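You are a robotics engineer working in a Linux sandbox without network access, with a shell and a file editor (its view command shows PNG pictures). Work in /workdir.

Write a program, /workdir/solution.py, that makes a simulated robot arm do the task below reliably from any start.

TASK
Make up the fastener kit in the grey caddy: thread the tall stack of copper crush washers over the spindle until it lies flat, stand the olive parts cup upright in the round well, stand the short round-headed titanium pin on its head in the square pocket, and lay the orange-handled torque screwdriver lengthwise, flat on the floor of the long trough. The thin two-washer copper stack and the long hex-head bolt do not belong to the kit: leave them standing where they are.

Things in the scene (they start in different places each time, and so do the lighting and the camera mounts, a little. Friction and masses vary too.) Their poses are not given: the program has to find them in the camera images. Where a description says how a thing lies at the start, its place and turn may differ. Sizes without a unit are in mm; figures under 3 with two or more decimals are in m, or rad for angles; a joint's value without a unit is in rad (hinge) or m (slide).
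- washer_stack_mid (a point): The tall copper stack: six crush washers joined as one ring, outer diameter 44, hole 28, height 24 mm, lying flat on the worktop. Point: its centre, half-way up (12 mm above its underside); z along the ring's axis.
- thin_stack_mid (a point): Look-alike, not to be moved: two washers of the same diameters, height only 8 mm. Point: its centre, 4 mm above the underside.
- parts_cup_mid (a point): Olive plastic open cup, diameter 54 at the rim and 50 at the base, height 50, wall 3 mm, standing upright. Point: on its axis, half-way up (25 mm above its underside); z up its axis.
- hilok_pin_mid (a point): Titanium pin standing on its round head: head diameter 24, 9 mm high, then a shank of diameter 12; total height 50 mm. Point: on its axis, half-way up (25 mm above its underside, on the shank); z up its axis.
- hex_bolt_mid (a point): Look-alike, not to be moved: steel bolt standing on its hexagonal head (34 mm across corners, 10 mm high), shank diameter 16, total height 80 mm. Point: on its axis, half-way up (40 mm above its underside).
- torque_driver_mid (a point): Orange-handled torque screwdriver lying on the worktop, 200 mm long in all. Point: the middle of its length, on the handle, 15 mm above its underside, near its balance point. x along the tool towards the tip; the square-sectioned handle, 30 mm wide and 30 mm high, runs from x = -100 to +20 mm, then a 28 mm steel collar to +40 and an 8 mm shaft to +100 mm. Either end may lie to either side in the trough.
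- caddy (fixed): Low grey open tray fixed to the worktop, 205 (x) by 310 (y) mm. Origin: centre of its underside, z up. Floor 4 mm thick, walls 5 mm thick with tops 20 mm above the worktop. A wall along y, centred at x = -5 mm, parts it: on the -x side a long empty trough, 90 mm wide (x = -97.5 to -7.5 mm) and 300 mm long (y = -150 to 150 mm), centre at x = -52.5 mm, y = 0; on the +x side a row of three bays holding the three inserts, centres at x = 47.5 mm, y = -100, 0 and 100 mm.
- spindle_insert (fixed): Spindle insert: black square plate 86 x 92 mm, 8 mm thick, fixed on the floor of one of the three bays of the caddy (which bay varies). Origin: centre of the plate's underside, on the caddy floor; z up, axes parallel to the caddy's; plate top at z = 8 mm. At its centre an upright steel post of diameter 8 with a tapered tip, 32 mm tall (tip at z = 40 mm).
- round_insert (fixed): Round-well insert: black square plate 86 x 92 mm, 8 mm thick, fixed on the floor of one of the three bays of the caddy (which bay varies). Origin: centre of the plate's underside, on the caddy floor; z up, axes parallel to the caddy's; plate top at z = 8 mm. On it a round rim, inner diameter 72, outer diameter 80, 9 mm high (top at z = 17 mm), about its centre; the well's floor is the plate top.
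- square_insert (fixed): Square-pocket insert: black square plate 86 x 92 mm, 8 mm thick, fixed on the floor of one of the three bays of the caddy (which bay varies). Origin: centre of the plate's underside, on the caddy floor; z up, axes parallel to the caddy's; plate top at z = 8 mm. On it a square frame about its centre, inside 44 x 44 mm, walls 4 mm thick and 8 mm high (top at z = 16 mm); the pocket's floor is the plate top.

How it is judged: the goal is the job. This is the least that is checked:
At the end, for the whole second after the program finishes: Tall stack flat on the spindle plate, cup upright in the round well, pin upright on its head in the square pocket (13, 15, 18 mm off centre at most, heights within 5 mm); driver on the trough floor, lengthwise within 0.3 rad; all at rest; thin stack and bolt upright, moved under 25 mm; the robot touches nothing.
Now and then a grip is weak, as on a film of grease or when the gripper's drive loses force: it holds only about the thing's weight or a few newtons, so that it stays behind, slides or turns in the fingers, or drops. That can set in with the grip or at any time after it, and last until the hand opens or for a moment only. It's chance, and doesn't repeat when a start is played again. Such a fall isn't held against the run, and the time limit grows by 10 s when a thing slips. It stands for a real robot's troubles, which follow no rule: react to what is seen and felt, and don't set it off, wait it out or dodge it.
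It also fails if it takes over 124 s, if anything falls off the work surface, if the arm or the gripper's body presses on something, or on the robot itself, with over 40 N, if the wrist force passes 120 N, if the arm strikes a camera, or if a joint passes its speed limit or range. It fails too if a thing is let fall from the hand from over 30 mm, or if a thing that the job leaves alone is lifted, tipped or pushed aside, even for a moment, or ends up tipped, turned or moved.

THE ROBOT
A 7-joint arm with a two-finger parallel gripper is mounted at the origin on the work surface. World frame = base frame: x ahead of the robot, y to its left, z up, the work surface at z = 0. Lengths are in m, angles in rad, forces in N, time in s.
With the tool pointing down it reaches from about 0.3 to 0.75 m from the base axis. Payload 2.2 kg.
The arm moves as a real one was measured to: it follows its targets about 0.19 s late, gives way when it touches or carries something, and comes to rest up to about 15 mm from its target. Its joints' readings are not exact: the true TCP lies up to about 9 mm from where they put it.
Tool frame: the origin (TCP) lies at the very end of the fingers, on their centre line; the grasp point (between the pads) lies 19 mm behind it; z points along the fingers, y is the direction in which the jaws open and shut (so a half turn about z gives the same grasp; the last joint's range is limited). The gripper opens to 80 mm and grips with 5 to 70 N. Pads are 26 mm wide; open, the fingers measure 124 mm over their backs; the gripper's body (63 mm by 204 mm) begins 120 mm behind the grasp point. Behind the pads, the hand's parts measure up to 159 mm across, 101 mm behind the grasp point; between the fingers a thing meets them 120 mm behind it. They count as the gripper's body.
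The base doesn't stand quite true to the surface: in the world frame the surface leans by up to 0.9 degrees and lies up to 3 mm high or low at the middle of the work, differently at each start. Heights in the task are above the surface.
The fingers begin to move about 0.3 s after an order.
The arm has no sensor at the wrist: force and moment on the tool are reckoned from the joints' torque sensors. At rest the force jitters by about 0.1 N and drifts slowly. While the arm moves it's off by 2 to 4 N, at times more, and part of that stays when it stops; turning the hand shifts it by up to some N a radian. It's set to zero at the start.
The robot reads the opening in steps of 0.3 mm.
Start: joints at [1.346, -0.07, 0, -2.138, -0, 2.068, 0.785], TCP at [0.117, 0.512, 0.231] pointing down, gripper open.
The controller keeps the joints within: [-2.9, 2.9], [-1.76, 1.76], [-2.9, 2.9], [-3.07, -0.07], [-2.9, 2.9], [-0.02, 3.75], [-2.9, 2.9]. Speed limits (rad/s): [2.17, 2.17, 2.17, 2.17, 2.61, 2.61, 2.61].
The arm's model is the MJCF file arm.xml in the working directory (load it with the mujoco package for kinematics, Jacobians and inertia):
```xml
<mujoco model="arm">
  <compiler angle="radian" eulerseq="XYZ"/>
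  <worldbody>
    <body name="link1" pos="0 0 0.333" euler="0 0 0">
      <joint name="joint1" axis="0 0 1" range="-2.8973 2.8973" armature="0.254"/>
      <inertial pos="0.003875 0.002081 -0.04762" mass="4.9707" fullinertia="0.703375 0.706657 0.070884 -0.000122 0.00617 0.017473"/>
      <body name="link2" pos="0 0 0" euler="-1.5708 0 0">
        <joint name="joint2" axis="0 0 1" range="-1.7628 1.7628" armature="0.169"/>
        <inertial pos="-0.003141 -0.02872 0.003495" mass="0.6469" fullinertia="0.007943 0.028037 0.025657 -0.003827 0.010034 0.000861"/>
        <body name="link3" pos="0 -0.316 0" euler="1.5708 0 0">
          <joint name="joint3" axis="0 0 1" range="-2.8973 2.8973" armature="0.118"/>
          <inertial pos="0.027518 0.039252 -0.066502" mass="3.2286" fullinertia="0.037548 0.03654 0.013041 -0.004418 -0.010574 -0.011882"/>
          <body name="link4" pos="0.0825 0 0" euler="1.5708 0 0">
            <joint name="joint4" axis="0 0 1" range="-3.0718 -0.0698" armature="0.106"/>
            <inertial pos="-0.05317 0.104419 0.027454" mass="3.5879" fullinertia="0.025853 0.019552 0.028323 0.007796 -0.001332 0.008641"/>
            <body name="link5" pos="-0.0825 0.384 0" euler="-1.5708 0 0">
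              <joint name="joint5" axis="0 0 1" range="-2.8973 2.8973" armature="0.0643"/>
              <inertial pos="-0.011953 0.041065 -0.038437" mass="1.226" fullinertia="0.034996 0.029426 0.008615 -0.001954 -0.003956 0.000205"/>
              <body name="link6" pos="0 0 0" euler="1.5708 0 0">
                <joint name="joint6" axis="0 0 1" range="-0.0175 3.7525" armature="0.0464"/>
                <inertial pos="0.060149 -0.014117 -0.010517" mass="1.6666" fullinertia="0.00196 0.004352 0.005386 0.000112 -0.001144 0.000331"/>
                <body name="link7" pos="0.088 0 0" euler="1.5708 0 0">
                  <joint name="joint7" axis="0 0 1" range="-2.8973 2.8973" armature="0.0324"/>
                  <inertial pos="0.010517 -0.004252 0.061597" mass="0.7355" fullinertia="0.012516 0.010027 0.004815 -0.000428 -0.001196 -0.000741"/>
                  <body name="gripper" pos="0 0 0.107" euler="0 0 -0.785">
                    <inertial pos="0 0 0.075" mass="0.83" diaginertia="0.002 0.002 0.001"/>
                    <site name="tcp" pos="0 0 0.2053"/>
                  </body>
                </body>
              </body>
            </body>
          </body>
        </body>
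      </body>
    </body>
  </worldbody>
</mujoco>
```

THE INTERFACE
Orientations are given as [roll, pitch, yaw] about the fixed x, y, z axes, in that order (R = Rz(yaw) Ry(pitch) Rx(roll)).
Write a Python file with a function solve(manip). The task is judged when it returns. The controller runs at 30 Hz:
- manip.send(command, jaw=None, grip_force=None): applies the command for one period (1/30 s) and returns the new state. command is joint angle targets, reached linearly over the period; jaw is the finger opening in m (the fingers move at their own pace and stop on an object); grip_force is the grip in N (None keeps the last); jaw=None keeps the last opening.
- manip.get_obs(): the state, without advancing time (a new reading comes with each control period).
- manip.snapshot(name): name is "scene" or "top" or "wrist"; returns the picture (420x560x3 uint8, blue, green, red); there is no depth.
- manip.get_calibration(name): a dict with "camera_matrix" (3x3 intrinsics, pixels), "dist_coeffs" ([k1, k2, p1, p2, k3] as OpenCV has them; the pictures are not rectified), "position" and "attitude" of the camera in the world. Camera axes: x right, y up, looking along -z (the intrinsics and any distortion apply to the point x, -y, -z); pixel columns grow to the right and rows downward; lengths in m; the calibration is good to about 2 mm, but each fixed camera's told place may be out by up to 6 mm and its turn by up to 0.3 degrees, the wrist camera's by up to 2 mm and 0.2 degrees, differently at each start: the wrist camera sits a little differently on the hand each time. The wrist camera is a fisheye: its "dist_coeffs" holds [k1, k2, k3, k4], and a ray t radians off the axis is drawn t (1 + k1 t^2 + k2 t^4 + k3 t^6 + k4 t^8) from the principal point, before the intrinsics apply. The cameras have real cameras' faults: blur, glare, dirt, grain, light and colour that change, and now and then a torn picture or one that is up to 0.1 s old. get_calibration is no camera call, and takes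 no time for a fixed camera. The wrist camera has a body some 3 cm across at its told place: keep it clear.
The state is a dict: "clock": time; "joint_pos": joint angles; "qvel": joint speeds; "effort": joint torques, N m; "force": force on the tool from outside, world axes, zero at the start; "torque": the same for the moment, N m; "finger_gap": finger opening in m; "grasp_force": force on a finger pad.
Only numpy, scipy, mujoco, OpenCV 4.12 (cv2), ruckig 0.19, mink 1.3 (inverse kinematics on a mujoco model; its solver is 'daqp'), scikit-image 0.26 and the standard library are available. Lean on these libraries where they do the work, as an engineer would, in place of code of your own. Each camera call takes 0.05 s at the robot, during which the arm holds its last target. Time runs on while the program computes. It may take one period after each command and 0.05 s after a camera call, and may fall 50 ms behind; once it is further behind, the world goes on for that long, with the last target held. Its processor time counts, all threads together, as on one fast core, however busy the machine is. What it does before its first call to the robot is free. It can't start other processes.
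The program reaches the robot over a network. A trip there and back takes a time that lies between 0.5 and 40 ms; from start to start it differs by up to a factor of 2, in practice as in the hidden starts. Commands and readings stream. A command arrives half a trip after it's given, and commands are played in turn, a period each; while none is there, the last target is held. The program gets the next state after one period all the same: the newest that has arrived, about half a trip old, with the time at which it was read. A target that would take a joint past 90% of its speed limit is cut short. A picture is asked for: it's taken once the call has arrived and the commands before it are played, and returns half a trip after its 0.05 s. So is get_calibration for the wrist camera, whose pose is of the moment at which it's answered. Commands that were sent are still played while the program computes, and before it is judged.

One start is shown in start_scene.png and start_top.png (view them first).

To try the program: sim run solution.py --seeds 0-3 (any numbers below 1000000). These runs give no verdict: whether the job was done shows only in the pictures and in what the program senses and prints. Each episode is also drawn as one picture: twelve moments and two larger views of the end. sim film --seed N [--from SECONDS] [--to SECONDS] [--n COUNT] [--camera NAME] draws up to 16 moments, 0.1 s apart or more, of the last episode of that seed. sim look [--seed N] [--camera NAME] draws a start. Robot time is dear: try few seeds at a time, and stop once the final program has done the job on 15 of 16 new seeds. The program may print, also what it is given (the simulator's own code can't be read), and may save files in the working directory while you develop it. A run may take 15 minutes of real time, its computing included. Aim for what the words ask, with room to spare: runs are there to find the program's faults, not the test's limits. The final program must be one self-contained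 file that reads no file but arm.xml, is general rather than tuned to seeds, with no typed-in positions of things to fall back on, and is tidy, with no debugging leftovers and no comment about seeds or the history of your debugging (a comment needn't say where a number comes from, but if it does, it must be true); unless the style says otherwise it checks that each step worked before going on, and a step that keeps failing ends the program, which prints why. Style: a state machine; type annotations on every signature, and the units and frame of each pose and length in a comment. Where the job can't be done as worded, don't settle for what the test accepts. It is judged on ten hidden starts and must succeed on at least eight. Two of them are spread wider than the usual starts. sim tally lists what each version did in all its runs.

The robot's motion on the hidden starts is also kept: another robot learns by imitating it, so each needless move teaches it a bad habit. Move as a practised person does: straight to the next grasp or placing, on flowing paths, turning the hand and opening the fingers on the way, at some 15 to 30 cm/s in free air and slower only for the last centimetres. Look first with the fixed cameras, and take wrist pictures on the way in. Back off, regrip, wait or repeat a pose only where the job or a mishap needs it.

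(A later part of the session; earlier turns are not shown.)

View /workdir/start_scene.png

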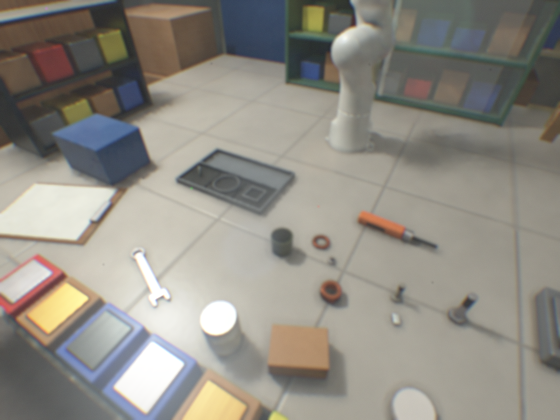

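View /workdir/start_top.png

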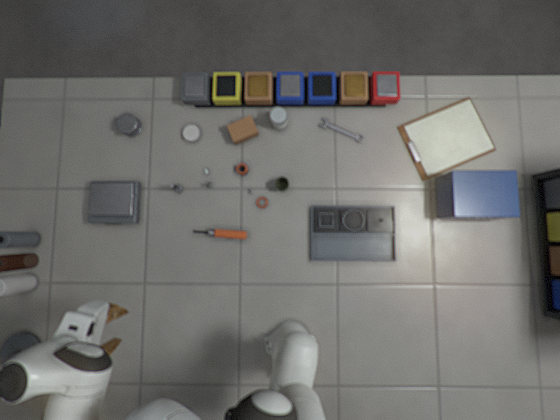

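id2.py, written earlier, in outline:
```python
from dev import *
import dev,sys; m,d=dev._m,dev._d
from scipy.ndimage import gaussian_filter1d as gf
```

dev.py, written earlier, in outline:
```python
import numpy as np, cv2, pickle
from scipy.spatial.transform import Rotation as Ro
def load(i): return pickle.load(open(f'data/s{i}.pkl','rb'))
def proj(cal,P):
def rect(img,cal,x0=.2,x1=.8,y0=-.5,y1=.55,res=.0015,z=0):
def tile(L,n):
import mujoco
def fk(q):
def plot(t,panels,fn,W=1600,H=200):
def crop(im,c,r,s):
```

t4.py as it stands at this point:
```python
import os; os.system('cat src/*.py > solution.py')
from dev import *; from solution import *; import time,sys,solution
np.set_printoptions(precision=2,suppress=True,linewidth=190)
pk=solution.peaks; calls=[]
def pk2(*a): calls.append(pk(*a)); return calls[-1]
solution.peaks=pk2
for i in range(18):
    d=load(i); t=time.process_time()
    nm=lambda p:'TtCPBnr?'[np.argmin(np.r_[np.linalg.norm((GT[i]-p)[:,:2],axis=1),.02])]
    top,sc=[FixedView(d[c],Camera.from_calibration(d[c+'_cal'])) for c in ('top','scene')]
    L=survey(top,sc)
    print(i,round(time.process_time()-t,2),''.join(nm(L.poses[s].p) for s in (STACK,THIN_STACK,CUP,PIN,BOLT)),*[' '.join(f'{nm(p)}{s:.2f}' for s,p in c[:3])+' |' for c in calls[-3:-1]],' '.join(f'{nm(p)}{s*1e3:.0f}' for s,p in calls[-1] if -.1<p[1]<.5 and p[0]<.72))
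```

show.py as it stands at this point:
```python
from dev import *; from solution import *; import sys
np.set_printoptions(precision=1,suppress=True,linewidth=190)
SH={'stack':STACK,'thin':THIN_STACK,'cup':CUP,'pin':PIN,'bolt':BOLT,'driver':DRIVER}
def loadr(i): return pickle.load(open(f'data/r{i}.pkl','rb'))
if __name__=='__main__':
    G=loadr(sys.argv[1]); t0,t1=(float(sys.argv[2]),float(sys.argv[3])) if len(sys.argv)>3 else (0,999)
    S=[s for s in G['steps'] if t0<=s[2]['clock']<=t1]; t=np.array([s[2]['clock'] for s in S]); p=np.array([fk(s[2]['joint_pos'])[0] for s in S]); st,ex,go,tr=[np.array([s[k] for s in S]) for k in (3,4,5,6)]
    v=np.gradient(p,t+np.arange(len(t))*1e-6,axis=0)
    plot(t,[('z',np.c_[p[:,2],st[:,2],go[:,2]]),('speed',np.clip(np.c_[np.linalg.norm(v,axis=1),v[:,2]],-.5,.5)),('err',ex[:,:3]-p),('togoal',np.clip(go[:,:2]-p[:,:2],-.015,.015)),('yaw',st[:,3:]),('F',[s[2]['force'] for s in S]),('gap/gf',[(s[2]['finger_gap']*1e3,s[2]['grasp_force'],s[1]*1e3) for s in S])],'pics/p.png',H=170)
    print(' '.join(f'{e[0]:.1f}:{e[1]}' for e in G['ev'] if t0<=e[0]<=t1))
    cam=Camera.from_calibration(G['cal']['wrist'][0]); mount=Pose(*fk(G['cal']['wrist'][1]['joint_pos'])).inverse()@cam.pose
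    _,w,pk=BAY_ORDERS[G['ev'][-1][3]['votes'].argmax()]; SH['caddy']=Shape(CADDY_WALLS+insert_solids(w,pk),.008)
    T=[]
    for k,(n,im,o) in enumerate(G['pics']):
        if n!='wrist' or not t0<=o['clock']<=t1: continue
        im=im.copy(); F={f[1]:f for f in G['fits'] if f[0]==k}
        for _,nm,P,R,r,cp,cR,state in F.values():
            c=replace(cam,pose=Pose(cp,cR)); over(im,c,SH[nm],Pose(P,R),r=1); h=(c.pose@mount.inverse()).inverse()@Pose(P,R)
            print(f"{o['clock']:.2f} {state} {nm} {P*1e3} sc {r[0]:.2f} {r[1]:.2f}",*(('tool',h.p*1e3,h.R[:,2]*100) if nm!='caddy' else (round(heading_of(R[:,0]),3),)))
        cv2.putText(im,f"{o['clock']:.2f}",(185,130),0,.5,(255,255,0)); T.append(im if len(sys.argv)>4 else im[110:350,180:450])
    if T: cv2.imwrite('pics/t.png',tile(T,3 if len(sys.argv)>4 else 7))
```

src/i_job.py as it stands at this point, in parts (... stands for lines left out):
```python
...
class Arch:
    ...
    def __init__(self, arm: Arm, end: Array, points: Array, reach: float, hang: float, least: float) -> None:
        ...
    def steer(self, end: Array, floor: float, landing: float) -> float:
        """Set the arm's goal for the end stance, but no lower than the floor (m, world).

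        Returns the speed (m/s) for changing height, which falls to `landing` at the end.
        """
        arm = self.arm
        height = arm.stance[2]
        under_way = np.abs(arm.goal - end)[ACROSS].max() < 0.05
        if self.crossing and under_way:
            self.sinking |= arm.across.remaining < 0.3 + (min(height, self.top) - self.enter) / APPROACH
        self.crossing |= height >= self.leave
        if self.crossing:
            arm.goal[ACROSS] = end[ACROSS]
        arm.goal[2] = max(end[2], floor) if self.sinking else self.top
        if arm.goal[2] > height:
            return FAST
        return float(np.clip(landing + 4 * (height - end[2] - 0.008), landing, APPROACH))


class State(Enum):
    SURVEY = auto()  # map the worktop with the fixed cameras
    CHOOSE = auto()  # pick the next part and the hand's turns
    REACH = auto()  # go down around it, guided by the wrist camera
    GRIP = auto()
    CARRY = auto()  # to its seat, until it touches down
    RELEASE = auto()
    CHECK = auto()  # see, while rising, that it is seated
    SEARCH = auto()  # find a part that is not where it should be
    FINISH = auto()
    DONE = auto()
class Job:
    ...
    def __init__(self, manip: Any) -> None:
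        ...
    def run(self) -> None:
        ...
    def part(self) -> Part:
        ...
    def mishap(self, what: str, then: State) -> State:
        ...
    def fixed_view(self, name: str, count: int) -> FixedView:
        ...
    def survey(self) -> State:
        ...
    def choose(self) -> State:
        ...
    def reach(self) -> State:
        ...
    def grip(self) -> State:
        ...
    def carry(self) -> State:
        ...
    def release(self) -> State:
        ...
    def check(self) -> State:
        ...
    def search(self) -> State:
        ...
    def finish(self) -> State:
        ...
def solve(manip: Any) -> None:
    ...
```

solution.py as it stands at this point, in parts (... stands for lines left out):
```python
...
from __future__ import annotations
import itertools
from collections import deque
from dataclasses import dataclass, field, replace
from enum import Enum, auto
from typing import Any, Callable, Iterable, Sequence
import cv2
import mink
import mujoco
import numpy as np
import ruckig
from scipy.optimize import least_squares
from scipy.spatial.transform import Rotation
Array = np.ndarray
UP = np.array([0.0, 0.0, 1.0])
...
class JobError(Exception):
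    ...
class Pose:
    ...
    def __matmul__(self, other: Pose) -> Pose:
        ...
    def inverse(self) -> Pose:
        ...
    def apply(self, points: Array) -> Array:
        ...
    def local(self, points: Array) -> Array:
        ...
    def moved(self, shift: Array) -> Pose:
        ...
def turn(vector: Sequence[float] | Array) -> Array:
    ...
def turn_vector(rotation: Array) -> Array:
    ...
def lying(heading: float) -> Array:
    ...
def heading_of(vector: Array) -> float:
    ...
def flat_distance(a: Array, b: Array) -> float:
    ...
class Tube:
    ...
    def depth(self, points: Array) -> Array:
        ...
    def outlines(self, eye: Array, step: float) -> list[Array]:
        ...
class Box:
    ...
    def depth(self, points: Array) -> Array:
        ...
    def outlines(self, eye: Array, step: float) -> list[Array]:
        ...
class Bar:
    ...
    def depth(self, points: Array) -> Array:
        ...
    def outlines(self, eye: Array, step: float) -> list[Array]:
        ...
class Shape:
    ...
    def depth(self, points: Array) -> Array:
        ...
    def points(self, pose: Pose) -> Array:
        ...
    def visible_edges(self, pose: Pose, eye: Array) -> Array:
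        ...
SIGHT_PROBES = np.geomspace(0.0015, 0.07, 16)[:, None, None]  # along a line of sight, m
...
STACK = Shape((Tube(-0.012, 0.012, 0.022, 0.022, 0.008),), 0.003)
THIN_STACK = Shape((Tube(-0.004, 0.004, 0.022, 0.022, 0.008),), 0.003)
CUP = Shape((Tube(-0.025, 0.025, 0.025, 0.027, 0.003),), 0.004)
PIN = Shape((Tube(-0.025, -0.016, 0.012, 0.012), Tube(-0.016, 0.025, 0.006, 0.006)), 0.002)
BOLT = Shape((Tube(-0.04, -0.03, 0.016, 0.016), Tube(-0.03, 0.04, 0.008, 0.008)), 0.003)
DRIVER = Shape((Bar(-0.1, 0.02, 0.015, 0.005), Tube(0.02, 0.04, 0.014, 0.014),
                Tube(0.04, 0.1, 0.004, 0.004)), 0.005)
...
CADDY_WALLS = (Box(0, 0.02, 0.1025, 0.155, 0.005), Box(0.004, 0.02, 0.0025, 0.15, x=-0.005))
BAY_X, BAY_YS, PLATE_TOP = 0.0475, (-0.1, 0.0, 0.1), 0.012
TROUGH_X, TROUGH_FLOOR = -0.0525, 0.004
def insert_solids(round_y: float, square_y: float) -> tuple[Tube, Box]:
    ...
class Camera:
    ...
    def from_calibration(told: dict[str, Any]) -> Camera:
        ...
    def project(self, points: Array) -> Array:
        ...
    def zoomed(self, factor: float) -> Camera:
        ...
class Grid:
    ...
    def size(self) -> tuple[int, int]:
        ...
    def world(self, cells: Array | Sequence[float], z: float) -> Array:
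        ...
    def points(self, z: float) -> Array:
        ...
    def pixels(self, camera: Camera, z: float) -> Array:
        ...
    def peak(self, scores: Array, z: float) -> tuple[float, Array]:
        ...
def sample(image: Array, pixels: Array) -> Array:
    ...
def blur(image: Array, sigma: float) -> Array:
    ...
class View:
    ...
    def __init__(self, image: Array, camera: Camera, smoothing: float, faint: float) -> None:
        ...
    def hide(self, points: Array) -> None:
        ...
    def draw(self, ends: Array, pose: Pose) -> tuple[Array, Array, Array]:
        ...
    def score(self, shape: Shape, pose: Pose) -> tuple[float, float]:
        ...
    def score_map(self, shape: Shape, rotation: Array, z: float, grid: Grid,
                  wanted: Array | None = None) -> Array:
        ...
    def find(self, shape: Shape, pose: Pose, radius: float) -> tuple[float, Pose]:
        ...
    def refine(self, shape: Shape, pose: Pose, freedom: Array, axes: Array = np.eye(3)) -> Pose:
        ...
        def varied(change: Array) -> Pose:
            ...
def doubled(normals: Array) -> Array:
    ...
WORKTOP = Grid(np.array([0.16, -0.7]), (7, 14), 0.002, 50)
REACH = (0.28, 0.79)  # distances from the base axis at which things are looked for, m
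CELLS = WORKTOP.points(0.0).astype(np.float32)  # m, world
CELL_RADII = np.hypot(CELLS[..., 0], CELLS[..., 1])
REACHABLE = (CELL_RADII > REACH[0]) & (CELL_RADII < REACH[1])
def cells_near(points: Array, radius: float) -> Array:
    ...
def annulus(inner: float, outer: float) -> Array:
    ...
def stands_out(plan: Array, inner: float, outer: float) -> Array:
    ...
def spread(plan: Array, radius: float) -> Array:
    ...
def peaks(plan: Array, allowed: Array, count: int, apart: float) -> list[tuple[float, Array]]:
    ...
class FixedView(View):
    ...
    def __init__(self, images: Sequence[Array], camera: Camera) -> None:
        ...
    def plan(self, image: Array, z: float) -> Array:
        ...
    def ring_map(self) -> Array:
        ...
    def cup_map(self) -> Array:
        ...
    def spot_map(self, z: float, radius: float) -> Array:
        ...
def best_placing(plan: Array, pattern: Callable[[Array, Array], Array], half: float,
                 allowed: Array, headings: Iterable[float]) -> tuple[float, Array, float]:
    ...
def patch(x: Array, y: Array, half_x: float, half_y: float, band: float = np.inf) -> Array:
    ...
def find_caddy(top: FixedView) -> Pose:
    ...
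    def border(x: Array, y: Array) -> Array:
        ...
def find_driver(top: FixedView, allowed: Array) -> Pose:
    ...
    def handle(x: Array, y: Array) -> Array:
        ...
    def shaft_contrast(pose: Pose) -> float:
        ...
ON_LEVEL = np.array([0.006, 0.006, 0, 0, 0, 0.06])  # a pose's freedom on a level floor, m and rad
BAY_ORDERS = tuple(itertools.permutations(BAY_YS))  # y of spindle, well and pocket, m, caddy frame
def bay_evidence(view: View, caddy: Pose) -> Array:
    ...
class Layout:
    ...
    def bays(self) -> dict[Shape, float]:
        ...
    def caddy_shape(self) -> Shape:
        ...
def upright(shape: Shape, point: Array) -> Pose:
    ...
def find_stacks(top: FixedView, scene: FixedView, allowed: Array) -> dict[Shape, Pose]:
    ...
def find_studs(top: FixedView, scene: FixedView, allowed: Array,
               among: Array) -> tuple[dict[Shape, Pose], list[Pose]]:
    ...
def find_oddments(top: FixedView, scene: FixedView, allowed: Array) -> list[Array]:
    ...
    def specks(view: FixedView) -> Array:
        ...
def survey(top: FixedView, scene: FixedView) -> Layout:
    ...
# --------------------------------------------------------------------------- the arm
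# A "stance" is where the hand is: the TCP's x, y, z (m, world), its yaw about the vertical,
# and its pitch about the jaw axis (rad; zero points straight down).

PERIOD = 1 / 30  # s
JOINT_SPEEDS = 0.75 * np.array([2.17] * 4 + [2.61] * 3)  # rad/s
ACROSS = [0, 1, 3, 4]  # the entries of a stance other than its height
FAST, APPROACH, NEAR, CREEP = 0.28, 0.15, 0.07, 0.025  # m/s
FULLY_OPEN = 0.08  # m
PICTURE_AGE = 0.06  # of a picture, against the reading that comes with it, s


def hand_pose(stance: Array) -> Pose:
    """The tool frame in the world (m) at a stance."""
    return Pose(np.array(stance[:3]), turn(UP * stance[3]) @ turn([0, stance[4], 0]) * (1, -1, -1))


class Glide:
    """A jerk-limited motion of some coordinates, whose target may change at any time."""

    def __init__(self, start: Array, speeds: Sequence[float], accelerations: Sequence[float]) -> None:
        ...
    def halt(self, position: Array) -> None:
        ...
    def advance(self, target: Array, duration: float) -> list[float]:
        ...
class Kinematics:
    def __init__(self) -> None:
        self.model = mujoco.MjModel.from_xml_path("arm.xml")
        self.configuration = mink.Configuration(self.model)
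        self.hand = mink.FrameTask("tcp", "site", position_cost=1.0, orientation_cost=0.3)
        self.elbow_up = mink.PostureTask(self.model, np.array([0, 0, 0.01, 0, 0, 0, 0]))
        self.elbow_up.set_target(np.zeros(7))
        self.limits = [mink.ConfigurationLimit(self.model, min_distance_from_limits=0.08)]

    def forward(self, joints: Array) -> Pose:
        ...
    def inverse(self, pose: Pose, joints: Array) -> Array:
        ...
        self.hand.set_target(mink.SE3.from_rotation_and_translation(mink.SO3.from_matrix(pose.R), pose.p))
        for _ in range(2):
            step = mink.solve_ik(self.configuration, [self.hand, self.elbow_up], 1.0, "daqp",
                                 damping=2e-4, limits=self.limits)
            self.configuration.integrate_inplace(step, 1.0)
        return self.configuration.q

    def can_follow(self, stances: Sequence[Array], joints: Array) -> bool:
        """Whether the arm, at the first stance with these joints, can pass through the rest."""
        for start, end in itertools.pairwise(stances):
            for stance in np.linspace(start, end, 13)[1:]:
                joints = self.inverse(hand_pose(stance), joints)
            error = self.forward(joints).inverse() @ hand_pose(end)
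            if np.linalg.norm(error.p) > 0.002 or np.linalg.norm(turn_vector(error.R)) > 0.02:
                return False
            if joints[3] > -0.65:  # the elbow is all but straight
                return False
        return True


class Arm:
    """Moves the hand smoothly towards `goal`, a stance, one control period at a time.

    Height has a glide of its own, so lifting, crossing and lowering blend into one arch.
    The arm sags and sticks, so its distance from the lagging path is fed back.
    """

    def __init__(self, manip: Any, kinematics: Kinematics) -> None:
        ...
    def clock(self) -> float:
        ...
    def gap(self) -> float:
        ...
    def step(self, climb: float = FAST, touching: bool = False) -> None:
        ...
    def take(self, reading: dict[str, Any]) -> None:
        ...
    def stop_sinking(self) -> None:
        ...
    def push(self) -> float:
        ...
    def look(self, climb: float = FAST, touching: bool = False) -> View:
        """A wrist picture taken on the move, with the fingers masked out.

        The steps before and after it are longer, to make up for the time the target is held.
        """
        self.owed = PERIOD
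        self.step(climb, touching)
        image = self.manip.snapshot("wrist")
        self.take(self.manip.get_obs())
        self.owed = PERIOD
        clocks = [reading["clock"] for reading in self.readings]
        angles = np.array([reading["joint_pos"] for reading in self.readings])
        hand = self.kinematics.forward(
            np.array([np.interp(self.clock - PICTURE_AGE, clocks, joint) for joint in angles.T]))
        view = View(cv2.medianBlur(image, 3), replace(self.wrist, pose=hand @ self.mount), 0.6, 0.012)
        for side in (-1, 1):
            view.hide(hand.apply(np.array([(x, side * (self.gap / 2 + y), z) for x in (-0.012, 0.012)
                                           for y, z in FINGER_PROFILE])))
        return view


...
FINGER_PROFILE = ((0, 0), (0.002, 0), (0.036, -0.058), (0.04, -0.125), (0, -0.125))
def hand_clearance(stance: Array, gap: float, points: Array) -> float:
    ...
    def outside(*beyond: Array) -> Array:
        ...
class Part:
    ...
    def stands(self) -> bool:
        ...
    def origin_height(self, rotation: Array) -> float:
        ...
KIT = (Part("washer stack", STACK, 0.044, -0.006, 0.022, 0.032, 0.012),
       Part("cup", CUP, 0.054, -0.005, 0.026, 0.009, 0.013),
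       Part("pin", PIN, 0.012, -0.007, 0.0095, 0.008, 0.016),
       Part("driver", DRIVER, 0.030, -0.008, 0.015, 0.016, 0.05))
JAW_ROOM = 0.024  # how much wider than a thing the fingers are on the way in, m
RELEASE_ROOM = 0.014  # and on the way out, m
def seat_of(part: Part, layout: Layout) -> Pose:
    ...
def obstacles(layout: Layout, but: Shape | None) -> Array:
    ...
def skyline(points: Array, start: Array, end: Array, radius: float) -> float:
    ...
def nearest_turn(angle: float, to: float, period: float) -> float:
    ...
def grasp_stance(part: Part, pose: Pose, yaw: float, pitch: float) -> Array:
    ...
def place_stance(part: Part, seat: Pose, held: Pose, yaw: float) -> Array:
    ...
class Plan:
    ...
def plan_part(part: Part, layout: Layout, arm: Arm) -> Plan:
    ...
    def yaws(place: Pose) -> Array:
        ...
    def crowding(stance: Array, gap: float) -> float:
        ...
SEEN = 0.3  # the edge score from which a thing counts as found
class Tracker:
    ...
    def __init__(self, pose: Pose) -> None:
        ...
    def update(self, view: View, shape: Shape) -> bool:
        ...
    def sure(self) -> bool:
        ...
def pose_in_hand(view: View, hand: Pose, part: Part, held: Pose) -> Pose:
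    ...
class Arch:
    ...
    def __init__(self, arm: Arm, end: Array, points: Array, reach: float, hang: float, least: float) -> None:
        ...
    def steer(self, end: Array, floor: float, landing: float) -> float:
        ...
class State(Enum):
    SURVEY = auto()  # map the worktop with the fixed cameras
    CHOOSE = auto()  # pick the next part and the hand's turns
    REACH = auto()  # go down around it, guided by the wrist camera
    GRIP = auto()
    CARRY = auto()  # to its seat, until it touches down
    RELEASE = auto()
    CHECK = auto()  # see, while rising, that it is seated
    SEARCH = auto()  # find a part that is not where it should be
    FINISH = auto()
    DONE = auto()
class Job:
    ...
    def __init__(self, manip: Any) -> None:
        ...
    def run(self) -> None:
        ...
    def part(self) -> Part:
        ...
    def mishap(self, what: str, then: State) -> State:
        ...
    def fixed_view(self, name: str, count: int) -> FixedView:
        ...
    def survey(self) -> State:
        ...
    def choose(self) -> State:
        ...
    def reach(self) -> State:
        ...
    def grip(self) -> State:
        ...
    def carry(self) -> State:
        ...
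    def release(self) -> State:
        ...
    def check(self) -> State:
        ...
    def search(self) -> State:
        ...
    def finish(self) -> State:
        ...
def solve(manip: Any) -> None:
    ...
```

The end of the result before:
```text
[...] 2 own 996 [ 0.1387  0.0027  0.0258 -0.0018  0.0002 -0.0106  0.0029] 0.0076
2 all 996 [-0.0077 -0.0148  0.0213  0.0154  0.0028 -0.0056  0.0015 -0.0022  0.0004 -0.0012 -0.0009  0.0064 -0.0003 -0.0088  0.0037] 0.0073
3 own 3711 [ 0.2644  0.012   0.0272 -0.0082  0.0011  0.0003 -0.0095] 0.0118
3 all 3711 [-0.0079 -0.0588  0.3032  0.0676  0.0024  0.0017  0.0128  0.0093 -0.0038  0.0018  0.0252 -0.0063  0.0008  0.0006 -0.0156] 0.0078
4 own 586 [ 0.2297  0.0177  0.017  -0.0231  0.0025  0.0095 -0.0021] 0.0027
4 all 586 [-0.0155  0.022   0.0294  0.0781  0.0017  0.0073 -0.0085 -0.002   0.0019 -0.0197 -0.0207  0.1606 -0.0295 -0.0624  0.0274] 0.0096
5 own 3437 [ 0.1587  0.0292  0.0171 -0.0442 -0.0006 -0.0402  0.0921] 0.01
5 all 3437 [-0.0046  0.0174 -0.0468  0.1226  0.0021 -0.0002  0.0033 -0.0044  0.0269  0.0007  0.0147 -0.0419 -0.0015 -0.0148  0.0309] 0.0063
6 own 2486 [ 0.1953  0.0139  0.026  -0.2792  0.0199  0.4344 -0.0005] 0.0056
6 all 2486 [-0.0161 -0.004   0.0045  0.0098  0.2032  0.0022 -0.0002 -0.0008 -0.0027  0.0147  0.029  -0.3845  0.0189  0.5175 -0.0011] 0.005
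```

```bash
cd /workdir; cat > id3.py <<'E'
from id2 import *
from scipy.optimize import least_squares
D=[get(n) for n in sys.argv[1:]]
N=120; seg=[]
for x in D:
    M=[]
    for q in x['q']:
        d.qpos[:]=q;mujoco.mj_forward(m,d);Mi=np.zeros((7,7))
        for k in range(7): mujoco.mj_mulM(m,d,Mi[k],np.eye(7)[k])
        M.append(Mi)
    x['M']=np.array(M); x['C']=x['Ma']-np.einsum('nij,nj->ni',x['M'],x['a'])
    for s in range(10,len(x['T'])-N-5,N-20):
        if abs(x['F'][s:s+N,2]).max()<6: seg.append({k:x[k][s-10:s+N+3] for k in x})
S={k:np.stack([s[k] for s in seg],1) for k in seg[0]}; print(len(seg))
Jt=np.einsum('tsij,tsik->tsjk',S['J'][:,:,:3],S['J'][:,:,:3]);Jr=np.einsum('tsij,tsik->tsjk',S['J'][:,:,3:],S['J'][:,:,3:])
p0=np.r_[40,30,50,25,35,25,10, 4,6,5,5,3,2,1, 400,15,37,2, 1,1,1,1,.5,.6,.3, [.1]*7,.02]
def unpack(X): 
    P=p0*np.exp(X[:,:33]); return P[:,:7],P[:,7:14],P[:,14:18],P[:,18:25],P[:,25:32],P[:,32],X[:,33:40],X[:,40]*.03+.02
def sim(X):
    Kq,Dq,Kx,f,arm,lf,b,dl=unpack(X); n=len(X); I=np.eye(7); h=1/60
    q=np.tile(S['q'][10],(n,1,1));v=np.tile(S['v'][10],(n,1,1));out=[]
    dg=lambda x:(x[:,:,None]*I)[:,None]; c=lambda k:Kx[:,k,None,None,None]; mv=lambda A,x:(A@x[...,None])[...,0]
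    for i in range(10,10+N):
        u=i+.5-np.clip(dl,-.02,.14)*60;k=np.floor(u).astype(int);w=(u-k)[:,None,None];qc=S['qc'][k]*(1-w)+S['qc'][k+1]*w
        K=dg(Kq)+c(0)*Jt[i]+c(1)*Jr[i];B=dg(Dq)+c(2)*Jt[i]+c(3)*Jr[i];M=S['M'][i]+dg(arm)
        ff=f[:,None]+lf[:,None,None]*abs(S['G'][i])
        r=mv(M-h/2*B,v)+h*(mv(K,qc-q-h/2*v)-S['C'][i]+b[:,None]);vn=abs(v)+.01
        for _ in range(3): vn=np.linalg.solve(M+h/2*B+h*(ff/np.hypot(vn,.002))[...,None]*I,r[...,None])[...,0]
        q=q+h*(v+vn)/2;v=vn
        if i%4==0: e=q-S['q'][i+1]; out.append(np.concatenate([mv(S['J'][i,:,:3],e),.25*e],-1))
    return np.stack(out,1)
def res(X): return np.c_[sim(X).reshape(len(X),-1)*1e3,X*3]
def jac(x): R=res(np.vstack([x,x+1e-3*np.eye(41)])); return (R[1:]-R[0]).T/1e-3
r=least_squares(lambda x:res(x[None])[0],np.zeros(41),jac,max_nfev=14,loss='soft_l1',f_scale=3)
for x in unpack(r.x[None]): print(x)
print(sim(r.x[None]).reshape(-1,10).std(0)*1e3); pickle.dump([x[0] for x in unpack(r.x[None])],open('data/model.pkl','wb'))
E
time python id3.py exp a2 a3
```

```text
46
[[ 70.1305  81.268  106.2047  24.3313 288.5411 100.4918   7.5706]]
[[11.8853 15.355   2.9914  7.3081  2.746  11.8754  1.0078]]
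[[290.6755   5.5157  22.5073   0.9317]]
[[1.3815 0.7982 1.9303 0.3223 8.076  2.8476 0.2102]]
[[0.1934 0.7924 0.0998 0.3683 0.0964 0.6849 0.033 ]]
[0.026]
[[-0.2251  1.4675 -0.0522 -0.7148 -0.6151  0.1309  0.0124]]
[0.0532]
[1.2691 1.1489 1.263  0.4314 0.5833 0.3321 0.7024 0.4319 0.7356 0.4371]

real	0m12.492s
user	0m19.679s
sys	0m0.156s
```

```bash
cd /workdir; cp data/model.pkl data/model_full.pkl
sed 's/400,15,37,2,/1e-4,1e-5,1e-5,1e-5,/; s/model.pkl/m2.pkl/' id3.py > /tmp/i4.py; PYTHONPATH=. python /tmp/i4.py exp a2 a3
sed "s/M=S\['M'\]\[i\]+/M=/; s/-S\['C'\]\[i\]//; s/\[.1\]\*7/1,1,1,.5,.2,.2,.1/; s/m2.pkl/m3.pkl/" /tmp/i4.py > /tmp/i5.py;  PYTHONPATH=. python /tmp/i5.py exp a2 a3
sed 's/X\*3\]/X*25]/; s/model.pkl/m4.pkl/' id3.py > /tmp/i6.py; for r in "exp a2" a3 "exp a2 a3"; do PYTHONPATH=. python /tmp/i6.py $r; done
```

```text
Traceback (most recent call last):
  File "/tmp/i4.py", line 1, in <module>
    from id2 import *
  File "/workdir/id2.py", line 1, in <module>
    from dev import *
  File "/workdir/dev.py", line 1, in <module>
    import numpy as np, cv2, pickle
ModuleNotFoundError: No module named 'cv2'
Traceback (most recent call last):
  File "/tmp/i5.py", line 1, in <module>
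    from id2 import *
  File "/workdir/id2.py", line 1, in <module>
    from dev import *
  File "/workdir/dev.py", line 1, in <module>
    import numpy as np, cv2, pickle
ModuleNotFoundError: No module named 'cv2'
Traceback (most recent call last):
  File "/tmp/i6.py", line 1, in <module>
    from id2 import *
  File "/workdir/id2.py", line 1, in <module>
    from dev import *
  File "/workdir/dev.py", line 1, in <module>
    import numpy as np, cv2, pickle
ModuleNotFoundError: No module named 'cv2'
Traceback (most recent call last):
  File "/tmp/i6.py", line 1, in <module>
    from id2 import *
  File "/workdir/id2.py", line 1, in <module>
    from dev import *
  File "/workdir/dev.py", line 1, in <module>
    import numpy as np, cv2, pickle
ModuleNotFoundError: No module named 'cv2'
Traceback (most recent call last):
  File "/tmp/i6.py", line 1, in <module>
    from id2 import *
  File "/workdir/id2.py", line 1, in <module>
    from dev import *
  File "/workdir/dev.py", line 1, in <module>
    import numpy as np, cv2, pickle
ModuleNotFoundError: No module named 'cv2'
```

```bash
cd /workdir; cp /tmp/i[456].py .; python i4.py exp a2 a3; python i5.py exp a2 a3;for r in "exp a2" a3 "exp a2 a3"; do python i6.py $r; done
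```

```text
46
[[ 739.9278  609.2141  210.5031 1200.825    47.6133  194.4541   22.2675]]
[[ 66.0822 104.676    9.8839 209.3012   3.8599  33.9048   2.1468]]
[[0.0001 0.     0.     0.    ]]
[[3.0473 2.7057 0.8733 7.5335 1.2453 3.5252 0.4027]]
[[0.0687 2.8107 0.1509 4.0668 0.0844 1.1311 0.08  ]]
[0.0011]
[[ 0.5464  5.9301 -0.4266  3.4454 -0.0549  0.5185  0.0097]]
[0.0943]
[2.4692 1.6636 3.9036 1.7074 2.1853 1.8565 2.6417 0.4782 2.3266 1.0727]
46
[[ 81.0629 123.3364  71.1778  45.4313  26.6841  23.0347  12.1402]]
[[ 8.7539 23.4439  6.4855  8.7401  3.7538  4.3879  1.4014]]
[[0.0001 0.     0.     0.    ]]
[[0.3662 0.5818 0.2797 0.295  0.6757 0.4299 0.2176]]
[[0.6134 1.3446 1.3218 0.3416 0.1614 0.1995 0.0864]]
[0.0005]
[[ 0.0589  1.225  -0.1428  0.1366 -0.0337  0.0686  0.0056]]
[0.0749]
[2.4396 1.9183 3.9764 1.7254 2.1609 1.85   2.5927 0.477  2.2931 1.0394]
28
[[71.6707 50.6217 65.3092 18.315  60.0416 61.0515 12.2483]]
[[10.7968  9.4426  4.6818  5.2848  3.0122  6.834   1.5809]]
[[260.2122  10.5555  22.6273   1.7469]]
[[1.2153 0.6523 1.1633 0.288  1.7262 1.7847 0.3477]]
[[0.0935 0.1422 0.0995 0.1856 0.1    0.1098 0.0648]]
[0.0161]
[[-0.2458  1.1351 -0.0993 -0.7264 -0.2203 -0.0731  0.0299]]
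[0.0574]
[1.4736 1.2204 0.9591 0.4288 0.5909 0.4371 0.7519 0.434  0.7808 0.4575]
18
[[48.4017 43.6701 84.8427 21.266  63.3764 50.4441 10.4181]]
[[8.7349 8.7474 5.0362 5.7652 2.9757 5.9054 1.4805]]
[[246.0295  10.5427  22.7049   1.8311]]
[[1.072  0.6574 1.285  0.468  1.7697 1.5178 0.3151]]
[[0.0962 0.1014 0.0999 0.353  0.1002 0.106  0.0835]]
[0.0149]
[[-0.1262  1.0781 -0.001  -0.6276 -0.087  -0.0259  0.0004]]
[0.0416]
[1.6665 1.1759 1.553  0.4492 0.5932 0.2717 0.7536 0.6109 0.8423 0.4063]
46
[[61.7044 65.2589 88.7411 21.3614 89.58   77.8238 11.0207]]
[[10.4243 12.4251  4.7854  6.3129  2.985   9.1127  1.4697]]
[[270.3831   8.2906  22.3516   1.4293]]
[[1.2069 0.8048 1.5313 0.3788 2.4864 2.2425 0.3069]]
[[0.0965 0.4875 0.1    0.2987 0.0999 0.421  0.0698]]
[0.0187]
[[-0.2006  1.2884 -0.0561 -0.6992 -0.2201  0.034   0.0191]]
[0.0518]
[1.3774 1.1728 1.2654 0.4191 0.5933 0.3399 0.7252 0.4881 0.7281 0.4438]
```

```bash
cd /workdir; python - <<'E'
s=open('src/f_arm.py').read()
s=s.replace('''

def hand_pose''','''
# The arm's servo, fitted to logged motion: springs and dampers at the joints and at the TCP.
SERVO_DELAY = 0.05  # s
JOINT_STIFFNESS = np.diag([62, 65, 89, 21.4, 90, 78, 11.0])  # N m/rad
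JOINT_DAMPING = np.diag([10.4, 12.4, 4.8, 6.3, 3.0, 9.1, 1.5])  # N m s/rad
HAND_STIFFNESS = np.diag([270] * 3 + [8.3] * 3)  # N/m, N m/rad
HAND_DAMPING = np.diag([22] * 3 + [1.4] * 3)  # N s/m, N m s/rad
JOINT_FRICTION = np.array([1.2, 1.5, 1.5, 0.75, 2.5, 2.3, 0.3])  # N m
JOINT_LOAD = np.array([0.2, -1.3, 0, 0.7, 0, 0, 0])  # left uncompensated, N m
EXTRA_INERTIA = np.array([0.1, 0.5, 0.1, 0.3, 0.1, 0.4, 0.07])  # kg m^2


def hand_pose''',1)
s=s.replace('''    def can_follow''','''    def lead(self, joints: Array, speeds: Array, accelerations: Array, sliding: Array, trim: Array) -> Array:
        """How far (rad) the targets must lead the joints for the servo to make this motion.

        sliding is the way each joint last moved (-1 to 1); trim shifts the TCP (m, world).
        """
        self.configuration.update(joints)
        data = self.configuration.data
        jacobian = np.zeros((6, 7))
        mujoco.mj_jacSite(self.model, data, jacobian[:3], jacobian[3:], self.model.site("tcp").id)
        data.qvel[:], data.qacc[:] = speeds, accelerations
        mujoco.mj_inverse(self.model, data)
        torque = (data.qfrc_inverse + EXTRA_INERTIA * accelerations + JOINT_FRICTION * sliding + JOINT_LOAD
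                  + (JOINT_DAMPING + jacobian.T @ HAND_DAMPING @ jacobian) @ speeds)
        return (np.linalg.solve(JOINT_STIFFNESS + jacobian.T @ HAND_STIFFNESS @ jacobian, torque)
                + np.linalg.pinv(jacobian, 0.02)[:, :3] @ trim)

    def can_follow''')
s=s.replace('''        self.configuration = mink''','''        self.model.opt.gravity[:] = 0  # the arm carries its own weight
        self.configuration = mink''')
a=s.index('class Arm:'); b=s.index('    def push')
s=s[:a]+'''def interpolate(time: float, times: Sequence[float], values: Sequence[Array]) -> Array:
    """The vector at a time (s) between recorded ones."""
    return np.array([np.interp(time, times, column) for column in np.transpose(values)])


class Arm:
    """Moves the hand smoothly towards `goal`, a stance, one control period at a time.

    Height has a glide of its own, so lifting, crossing and lowering blend into one arch.
    The targets lead the path by the servo's lag; what error remains is fed back.
    """

    def __init__(self, manip: Any, kinematics: Kinematics) -> None:
        self.manip, self.kinematics = manip, kinematics
        self.readings = deque([manip.get_obs()], maxlen=30)
        self.joints = np.array(self.reading["joint_pos"])  # on the path, rad
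        self.command = self.joints.copy()
        self.speeds, self.sliding = np.zeros(7), np.zeros(7)
        self.hand = kinematics.forward(self.joints)  # measured tool frame in the world, m
        self.stance = np.array([*self.hand.p, heading_of(self.hand.R[:, 0]), 0.0])  # on the path
        self.goal = self.stance.copy()
        self.trail = deque([(self.clock, self.hand.p)], maxlen=8)  # time (s) and TCP (m) on the path
        self.across = Glide(self.stance[ACROSS], (FAST, FAST, 1.1, 0.6), (0.6, 0.6, 2.5, 1.5))
        self.height = Glide(self.stance[2:3], (FAST,), (0.6,))
        self.trim = np.zeros(3)  # integrated error of the TCP, m, world
        self.jaw, self.grip_force = FULLY_OPEN, 30.0  # m, N
        self.wrist = Camera.from_calibration(manip.get_calibration("wrist"))
        self.mount = self.hand.inverse() @ self.wrist.pose  # camera in the tool frame, m

    @property
    def reading(self) -> dict[str, Any]:
        return self.readings[-1]

    @property
    def clock(self) -> float:
        return self.reading["clock"]

    @property
    def gap(self) -> float:
        """Finger opening, m."""
        return self.reading["finger_gap"]

    def step(self, climb: float = LIFT, touching: bool = False, early: float = 0.0) -> None:
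        """Run one period, changing height at up to `climb` (m/s); no feedback while touching.

        The path catches up with time lost to a picture, and may be run some time (s) early.
        """
        late = self.clock - self.trail[-1][0]
        duration = PERIOD + early + (min(late, 0.05) if late > 0.02 else 0.0)
        way = np.abs(self.goal[:2] - self.stance[:2]) + 1e-6
        self.across.state.max_velocity = ([FAST * way.max() / np.hypot(*way)] * 2
                                          + self.across.state.max_velocity[2:])
        self.height.state.max_velocity = [climb]
        self.stance[ACROSS] = self.across.advance(self.goal[ACROSS], duration)
        self.stance[2:3] = self.height.advance(self.goal[2:3], duration)

        error = np.clip(interpolate(self.clock - SERVO_DELAY, *zip(*self.trail)) - self.hand.p, -0.005, 0.005)
        if touching:
            error[:] = 0
        self.trim = np.clip(self.trim + KI * duration * error, -0.015, 0.015)
        joints = self.kinematics.inverse(hand_pose(self.stance), self.joints)
        speeds = (joints - self.joints) / duration
        self.sliding = np.clip(self.sliding + (joints - self.joints) / DL, -1, 1)
        target = joints + self.kinematics.lead(joints, 1.5 * speeds - 0.5 * self.speeds,
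                                               (speeds - self.speeds) / duration, self.sliding,
                                               self.trim + KP * error)
        self.joints, self.speeds = joints, speeds
        change = target - self.command
        self.command = self.command + change / max(1.0, np.abs(change / JOINT_SPEEDS).max() / PERIOD)
        self.take(self.manip.send(self.command, jaw=self.jaw, grip_force=self.grip_force))
        self.trail.append((self.clock + early, self.stance[:3].copy()))

    def take(self, reading: dict[str, Any]) -> None:
        self.readings.append(reading)
        self.hand = self.kinematics.forward(reading["joint_pos"])

    def stop_sinking(self) -> None:
        """Hold the height at which the hand is now."""
        self.goal[2] = self.stance[2] = self.hand.p[2]
        self.height.halt(self.goal[2:3])
        self.joints, self.speeds = self.kinematics.inverse(hand_pose(self.stance), self.joints), np.zeros(7)

'''+s[b:]
a=s.index('    def look'); b=s.index('        view = View(')
s=s[:a]+'''    def look(self, climb: float = LIFT, touching: bool = False) -> View:
        """Run one period and take a wrist picture on the move. The fingers are masked out."""
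        self.step(climb, touching, early=PERIOD)
        image = self.manip.snapshot("wrist")
        self.take(self.manip.get_obs())
        hand = self.kinematics.forward(interpolate(
            self.clock - PICTURE_AGE, *zip(*((r["clock"], r["joint_pos"]) for r in self.readings))))
'''+s[b:]
s=s.replace("FAST, APPROACH, NEAR, CREEP = 0.28, 0.15, 0.07, 0.025","KI,KP,DL=2.,.3,.004\nFAST, LIFT, APPROACH, NEAR, CREEP = 0.27, 0.2, 0.13, 0.07, 0.025").replace("7 * a for","5 * a for")
s=s.replace("(speeds - self.speeds) / duration, self.sliding","(speeds - self.speeds) / between, self.sliding").replace("        speeds = (joints - self.joints) / duration\n","        speeds = (joints - self.joints) / duration\n        between, self.duration = (duration + self.duration) / 2, duration\n").replace("        self.speeds, self.sliding = np.zeros(7), np.zeros(7)\n","        self.speeds, self.sliding, self.duration = np.zeros(7), np.zeros(7), PERIOD  # of the last step\n")
open('src/f_arm.py','w').write(s)
E
cat > mock.py <<'E'
import os; os.system('cat src/*.py > solution.py')
from dev import *; from solution import *; import solution
m=mujoco.MjModel.from_xml_path('arm.xml'); m.opt.gravity[:]=0; d=mujoco.MjData(m)
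class Mock:
    def __init__(s,fs=1):
        s.P=pickle.load(open('data/model_full.pkl','rb')); s.q=np.array([1.346,-.07,0,-2.138,0,2.068,.785]);s.v=np.zeros(7);s.t=0;s.c=s.q.copy();s.buf=deque([s.c]*7,maxlen=7);s.fs=fs;s.load=0
    def get_obs(s): return dict(clock=s.t,joint_pos=s.q.copy(),qvel=s.v.copy(),finger_gap=.08,force=np.zeros(3))
    def get_calibration(s,n): return load(0)[n+'_cal']
    def run(s,c,n):
        Kq,Dq,Kx,f,arm,lf,b,dl=s.P;h=1/120
        for i in range(n):
            s.buf.append(s.c+(c-s.c)*(i+.5)/n); d.qpos[:]=s.q;d.qvel[:]=s.v;mujoco.mj_forward(m,d);J=np.zeros((6,7));mujoco.mj_jacSite(m,d,J[:3],J[3:],0);M=np.zeros((7,7))
            for k in range(7): mujoco.mj_mulM(m,d,M[k],np.eye(7)[k])
            Jt,Jr=J[:3].T@J[:3],J[3:].T@J[3:];K=np.diag(Kq)+Kx[0]*Jt+Kx[1]*Jr;B=np.diag(Dq)+Kx[2]*Jt+Kx[3]*Jr;M+=np.diag(arm)
            r=(M-h/2*B)@s.v+h*(K@(s.buf[0]-s.q-h/2*s.v)-d.qfrc_bias+b-J[2]*s.load);vn=abs(s.v)+.01;ff=s.fs*(f+lf*np.array([0,38,0,20,0,2,0]))
            for _ in range(3): vn=np.linalg.solve(M+h/2*B+h*np.diag(ff/np.hypot(vn,.001)),r)
            s.q=s.q+h*(s.v+vn)/2;s.v=vn;s.t+=h
        s.c=c
    def send(s,c,**k): s.run(c.copy(),4); return s.get_obs()
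    def snapshot(s,n): s.run(s.c,8); return np.zeros((42,56,3),np.uint8)
if __name__=='__main__':
 for cfg in ((0,0,.004),(1.5,.3,.004),(2.5,.6,.004),(4,1,.004),(4,1.5,.004),(2.5,1,.002),(2.5,1,.008),(2.5,1,.004)):
  solution.KI,solution.KP,solution.DL=cfg;o=[]
  for fs in (.7,1.3,1):
    M=Mock(fs);a=Arm(M,Kinematics());L=[]
    for k,g in enumerate(([.62,.05,.01,.7,0],[.48,-.2,.02,0,0],[.58,.4,.02,.8,0],[.38,-.2,.02,-1.5,0])):
        g=np.array(g);ar=Arch(a,g,np.array([[*g[:2],.05],[*a.stance[:2],.03]]),.07,0,.12);M.load=2*(k%2)
        for i in range(130):
            c=ar.steer(g,-1,.05)
            a.look(c) if ar.sinking and i%6==0 and a.stance[2]>.04 else a.step(c)
            L.append((a.clock,a.hand.p,interpolate(a.clock-SERVO_DELAY,*zip(*a.trail))-a.hand.p,a.command,M.v))
    t,p,e,c,v=map(np.array,zip(*L));o.append(np.r_[abs(e[p[:,2]<.06]).max(0),e.std()]*1e3)
  print(cfg,np.round(o,1).tolist())
 plot(t,[('p',p),('e',e),('c',np.gradient(c,axis=0)*30),('v',v)],'pics/p.png')
E
python mock.py
```

View /workdir/pics/p.png

```text
(0, 0, 0.004) [[4.2, 4.3, 8.3, 2.7], [2.5, 4.2, 8.5, 1.9], [2.8, 4.0, 8.0, 2.1]]
(1.5, 0.3, 0.004) [[5.0, 4.6, 7.4, 2.1], [2.0, 3.7, 7.7, 1.6], [2.9, 4.1, 6.8, 1.7]]
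(2.5, 0.6, 0.004) [[4.9, 4.4, 7.9, 2.0], [2.6, 4.2, 6.3, 1.6], [3.0, 4.3, 6.2, 1.7]]
(4, 1, 0.004) [[6.2, 6.1, 8.4, 2.5], [2.7, 5.5, 6.2, 2.0], [4.3, 5.9, 6.8, 2.1]]
(4, 1.5, 0.004) [[6.9, 11.2, 9.1, 3.1], [6.6, 8.6, 8.6, 2.7], [7.5, 9.9, 8.6, 2.9]]
(2.5, 1, 0.002) [[5.6, 3.2, 7.9, 1.9], [2.4, 2.8, 5.2, 1.5], [3.6, 2.6, 6.0, 1.5]]
(2.5, 1, 0.008) [[7.0, 6.0, 6.5, 2.2], [3.3, 5.4, 5.5, 2.0], [4.9, 5.9, 5.5, 2.0]]
(2.5, 1, 0.004) [[5.6, 5.1, 7.2, 2.1], [2.7, 4.4, 5.3, 1.8], [3.6, 4.8, 6.0, 1.8]]
```

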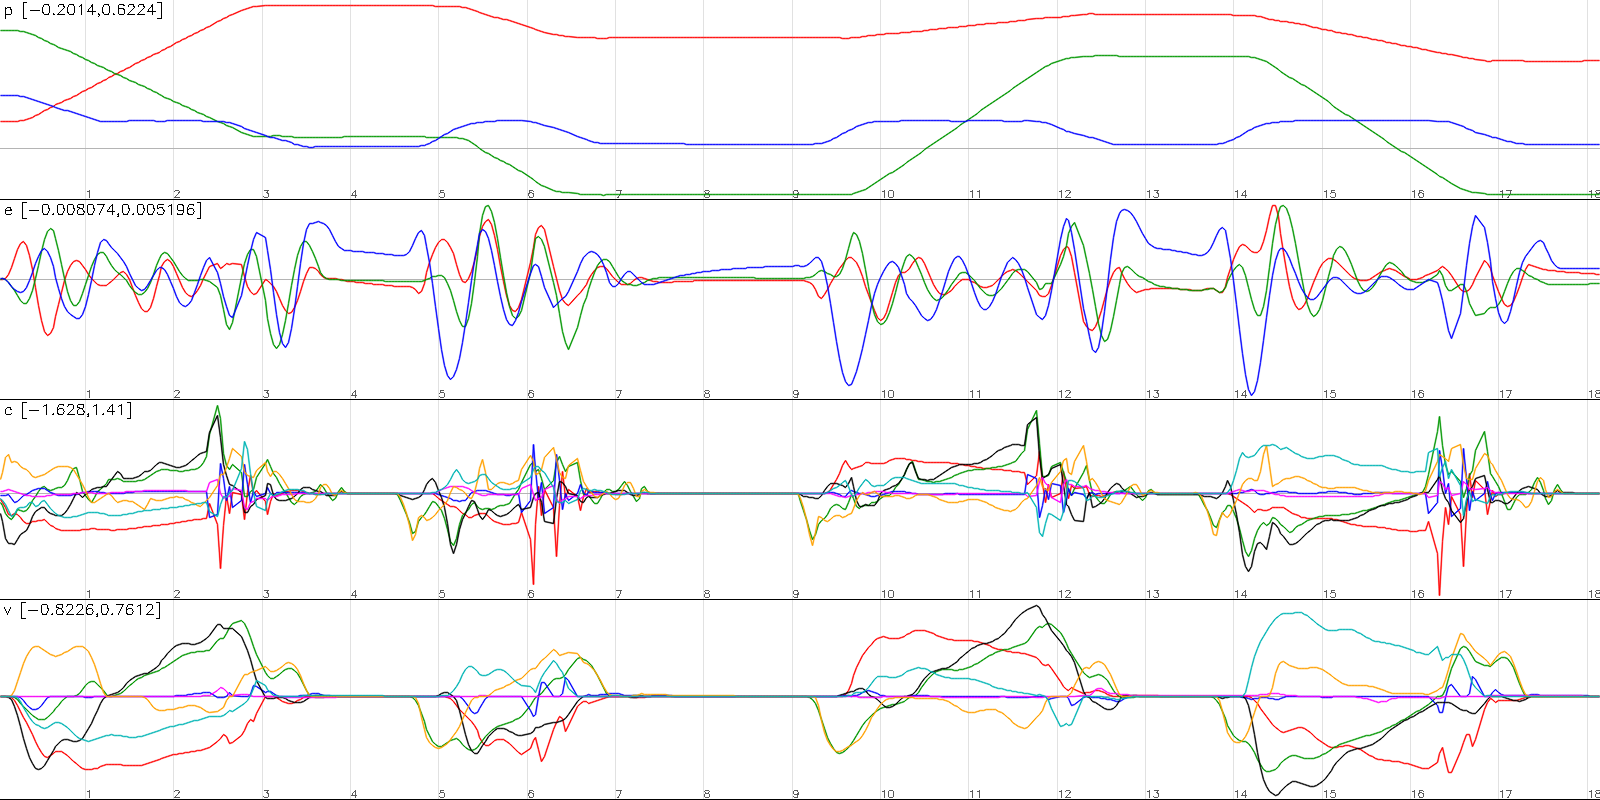

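```bash
cd /workdir; sed -i 's/landing + 4 \* (height - end\[2\] - 0.008)/landing + 2.5 * (height - end[2] - 0.012)/' src/i_job.py; sed 's/model_full/m4/; s/ for cfg in .*/ for cfg in ((2,.3,.002),(0,0,.002),):/' mock.py > mock2.py; python mock2.py
```

View /workdir/pics/p.png

```text
(2, 0.3, 0.002) [[5.6, 3.8, 8.8, 2.0], [1.6, 2.6, 6.9, 1.4], [4.1, 3.1, 5.9, 1.5]]
(0, 0, 0.002) [[4.9, 3.8, 8.5, 2.5], [2.8, 3.2, 8.6, 1.9], [3.2, 3.5, 8.1, 1.9]]
```

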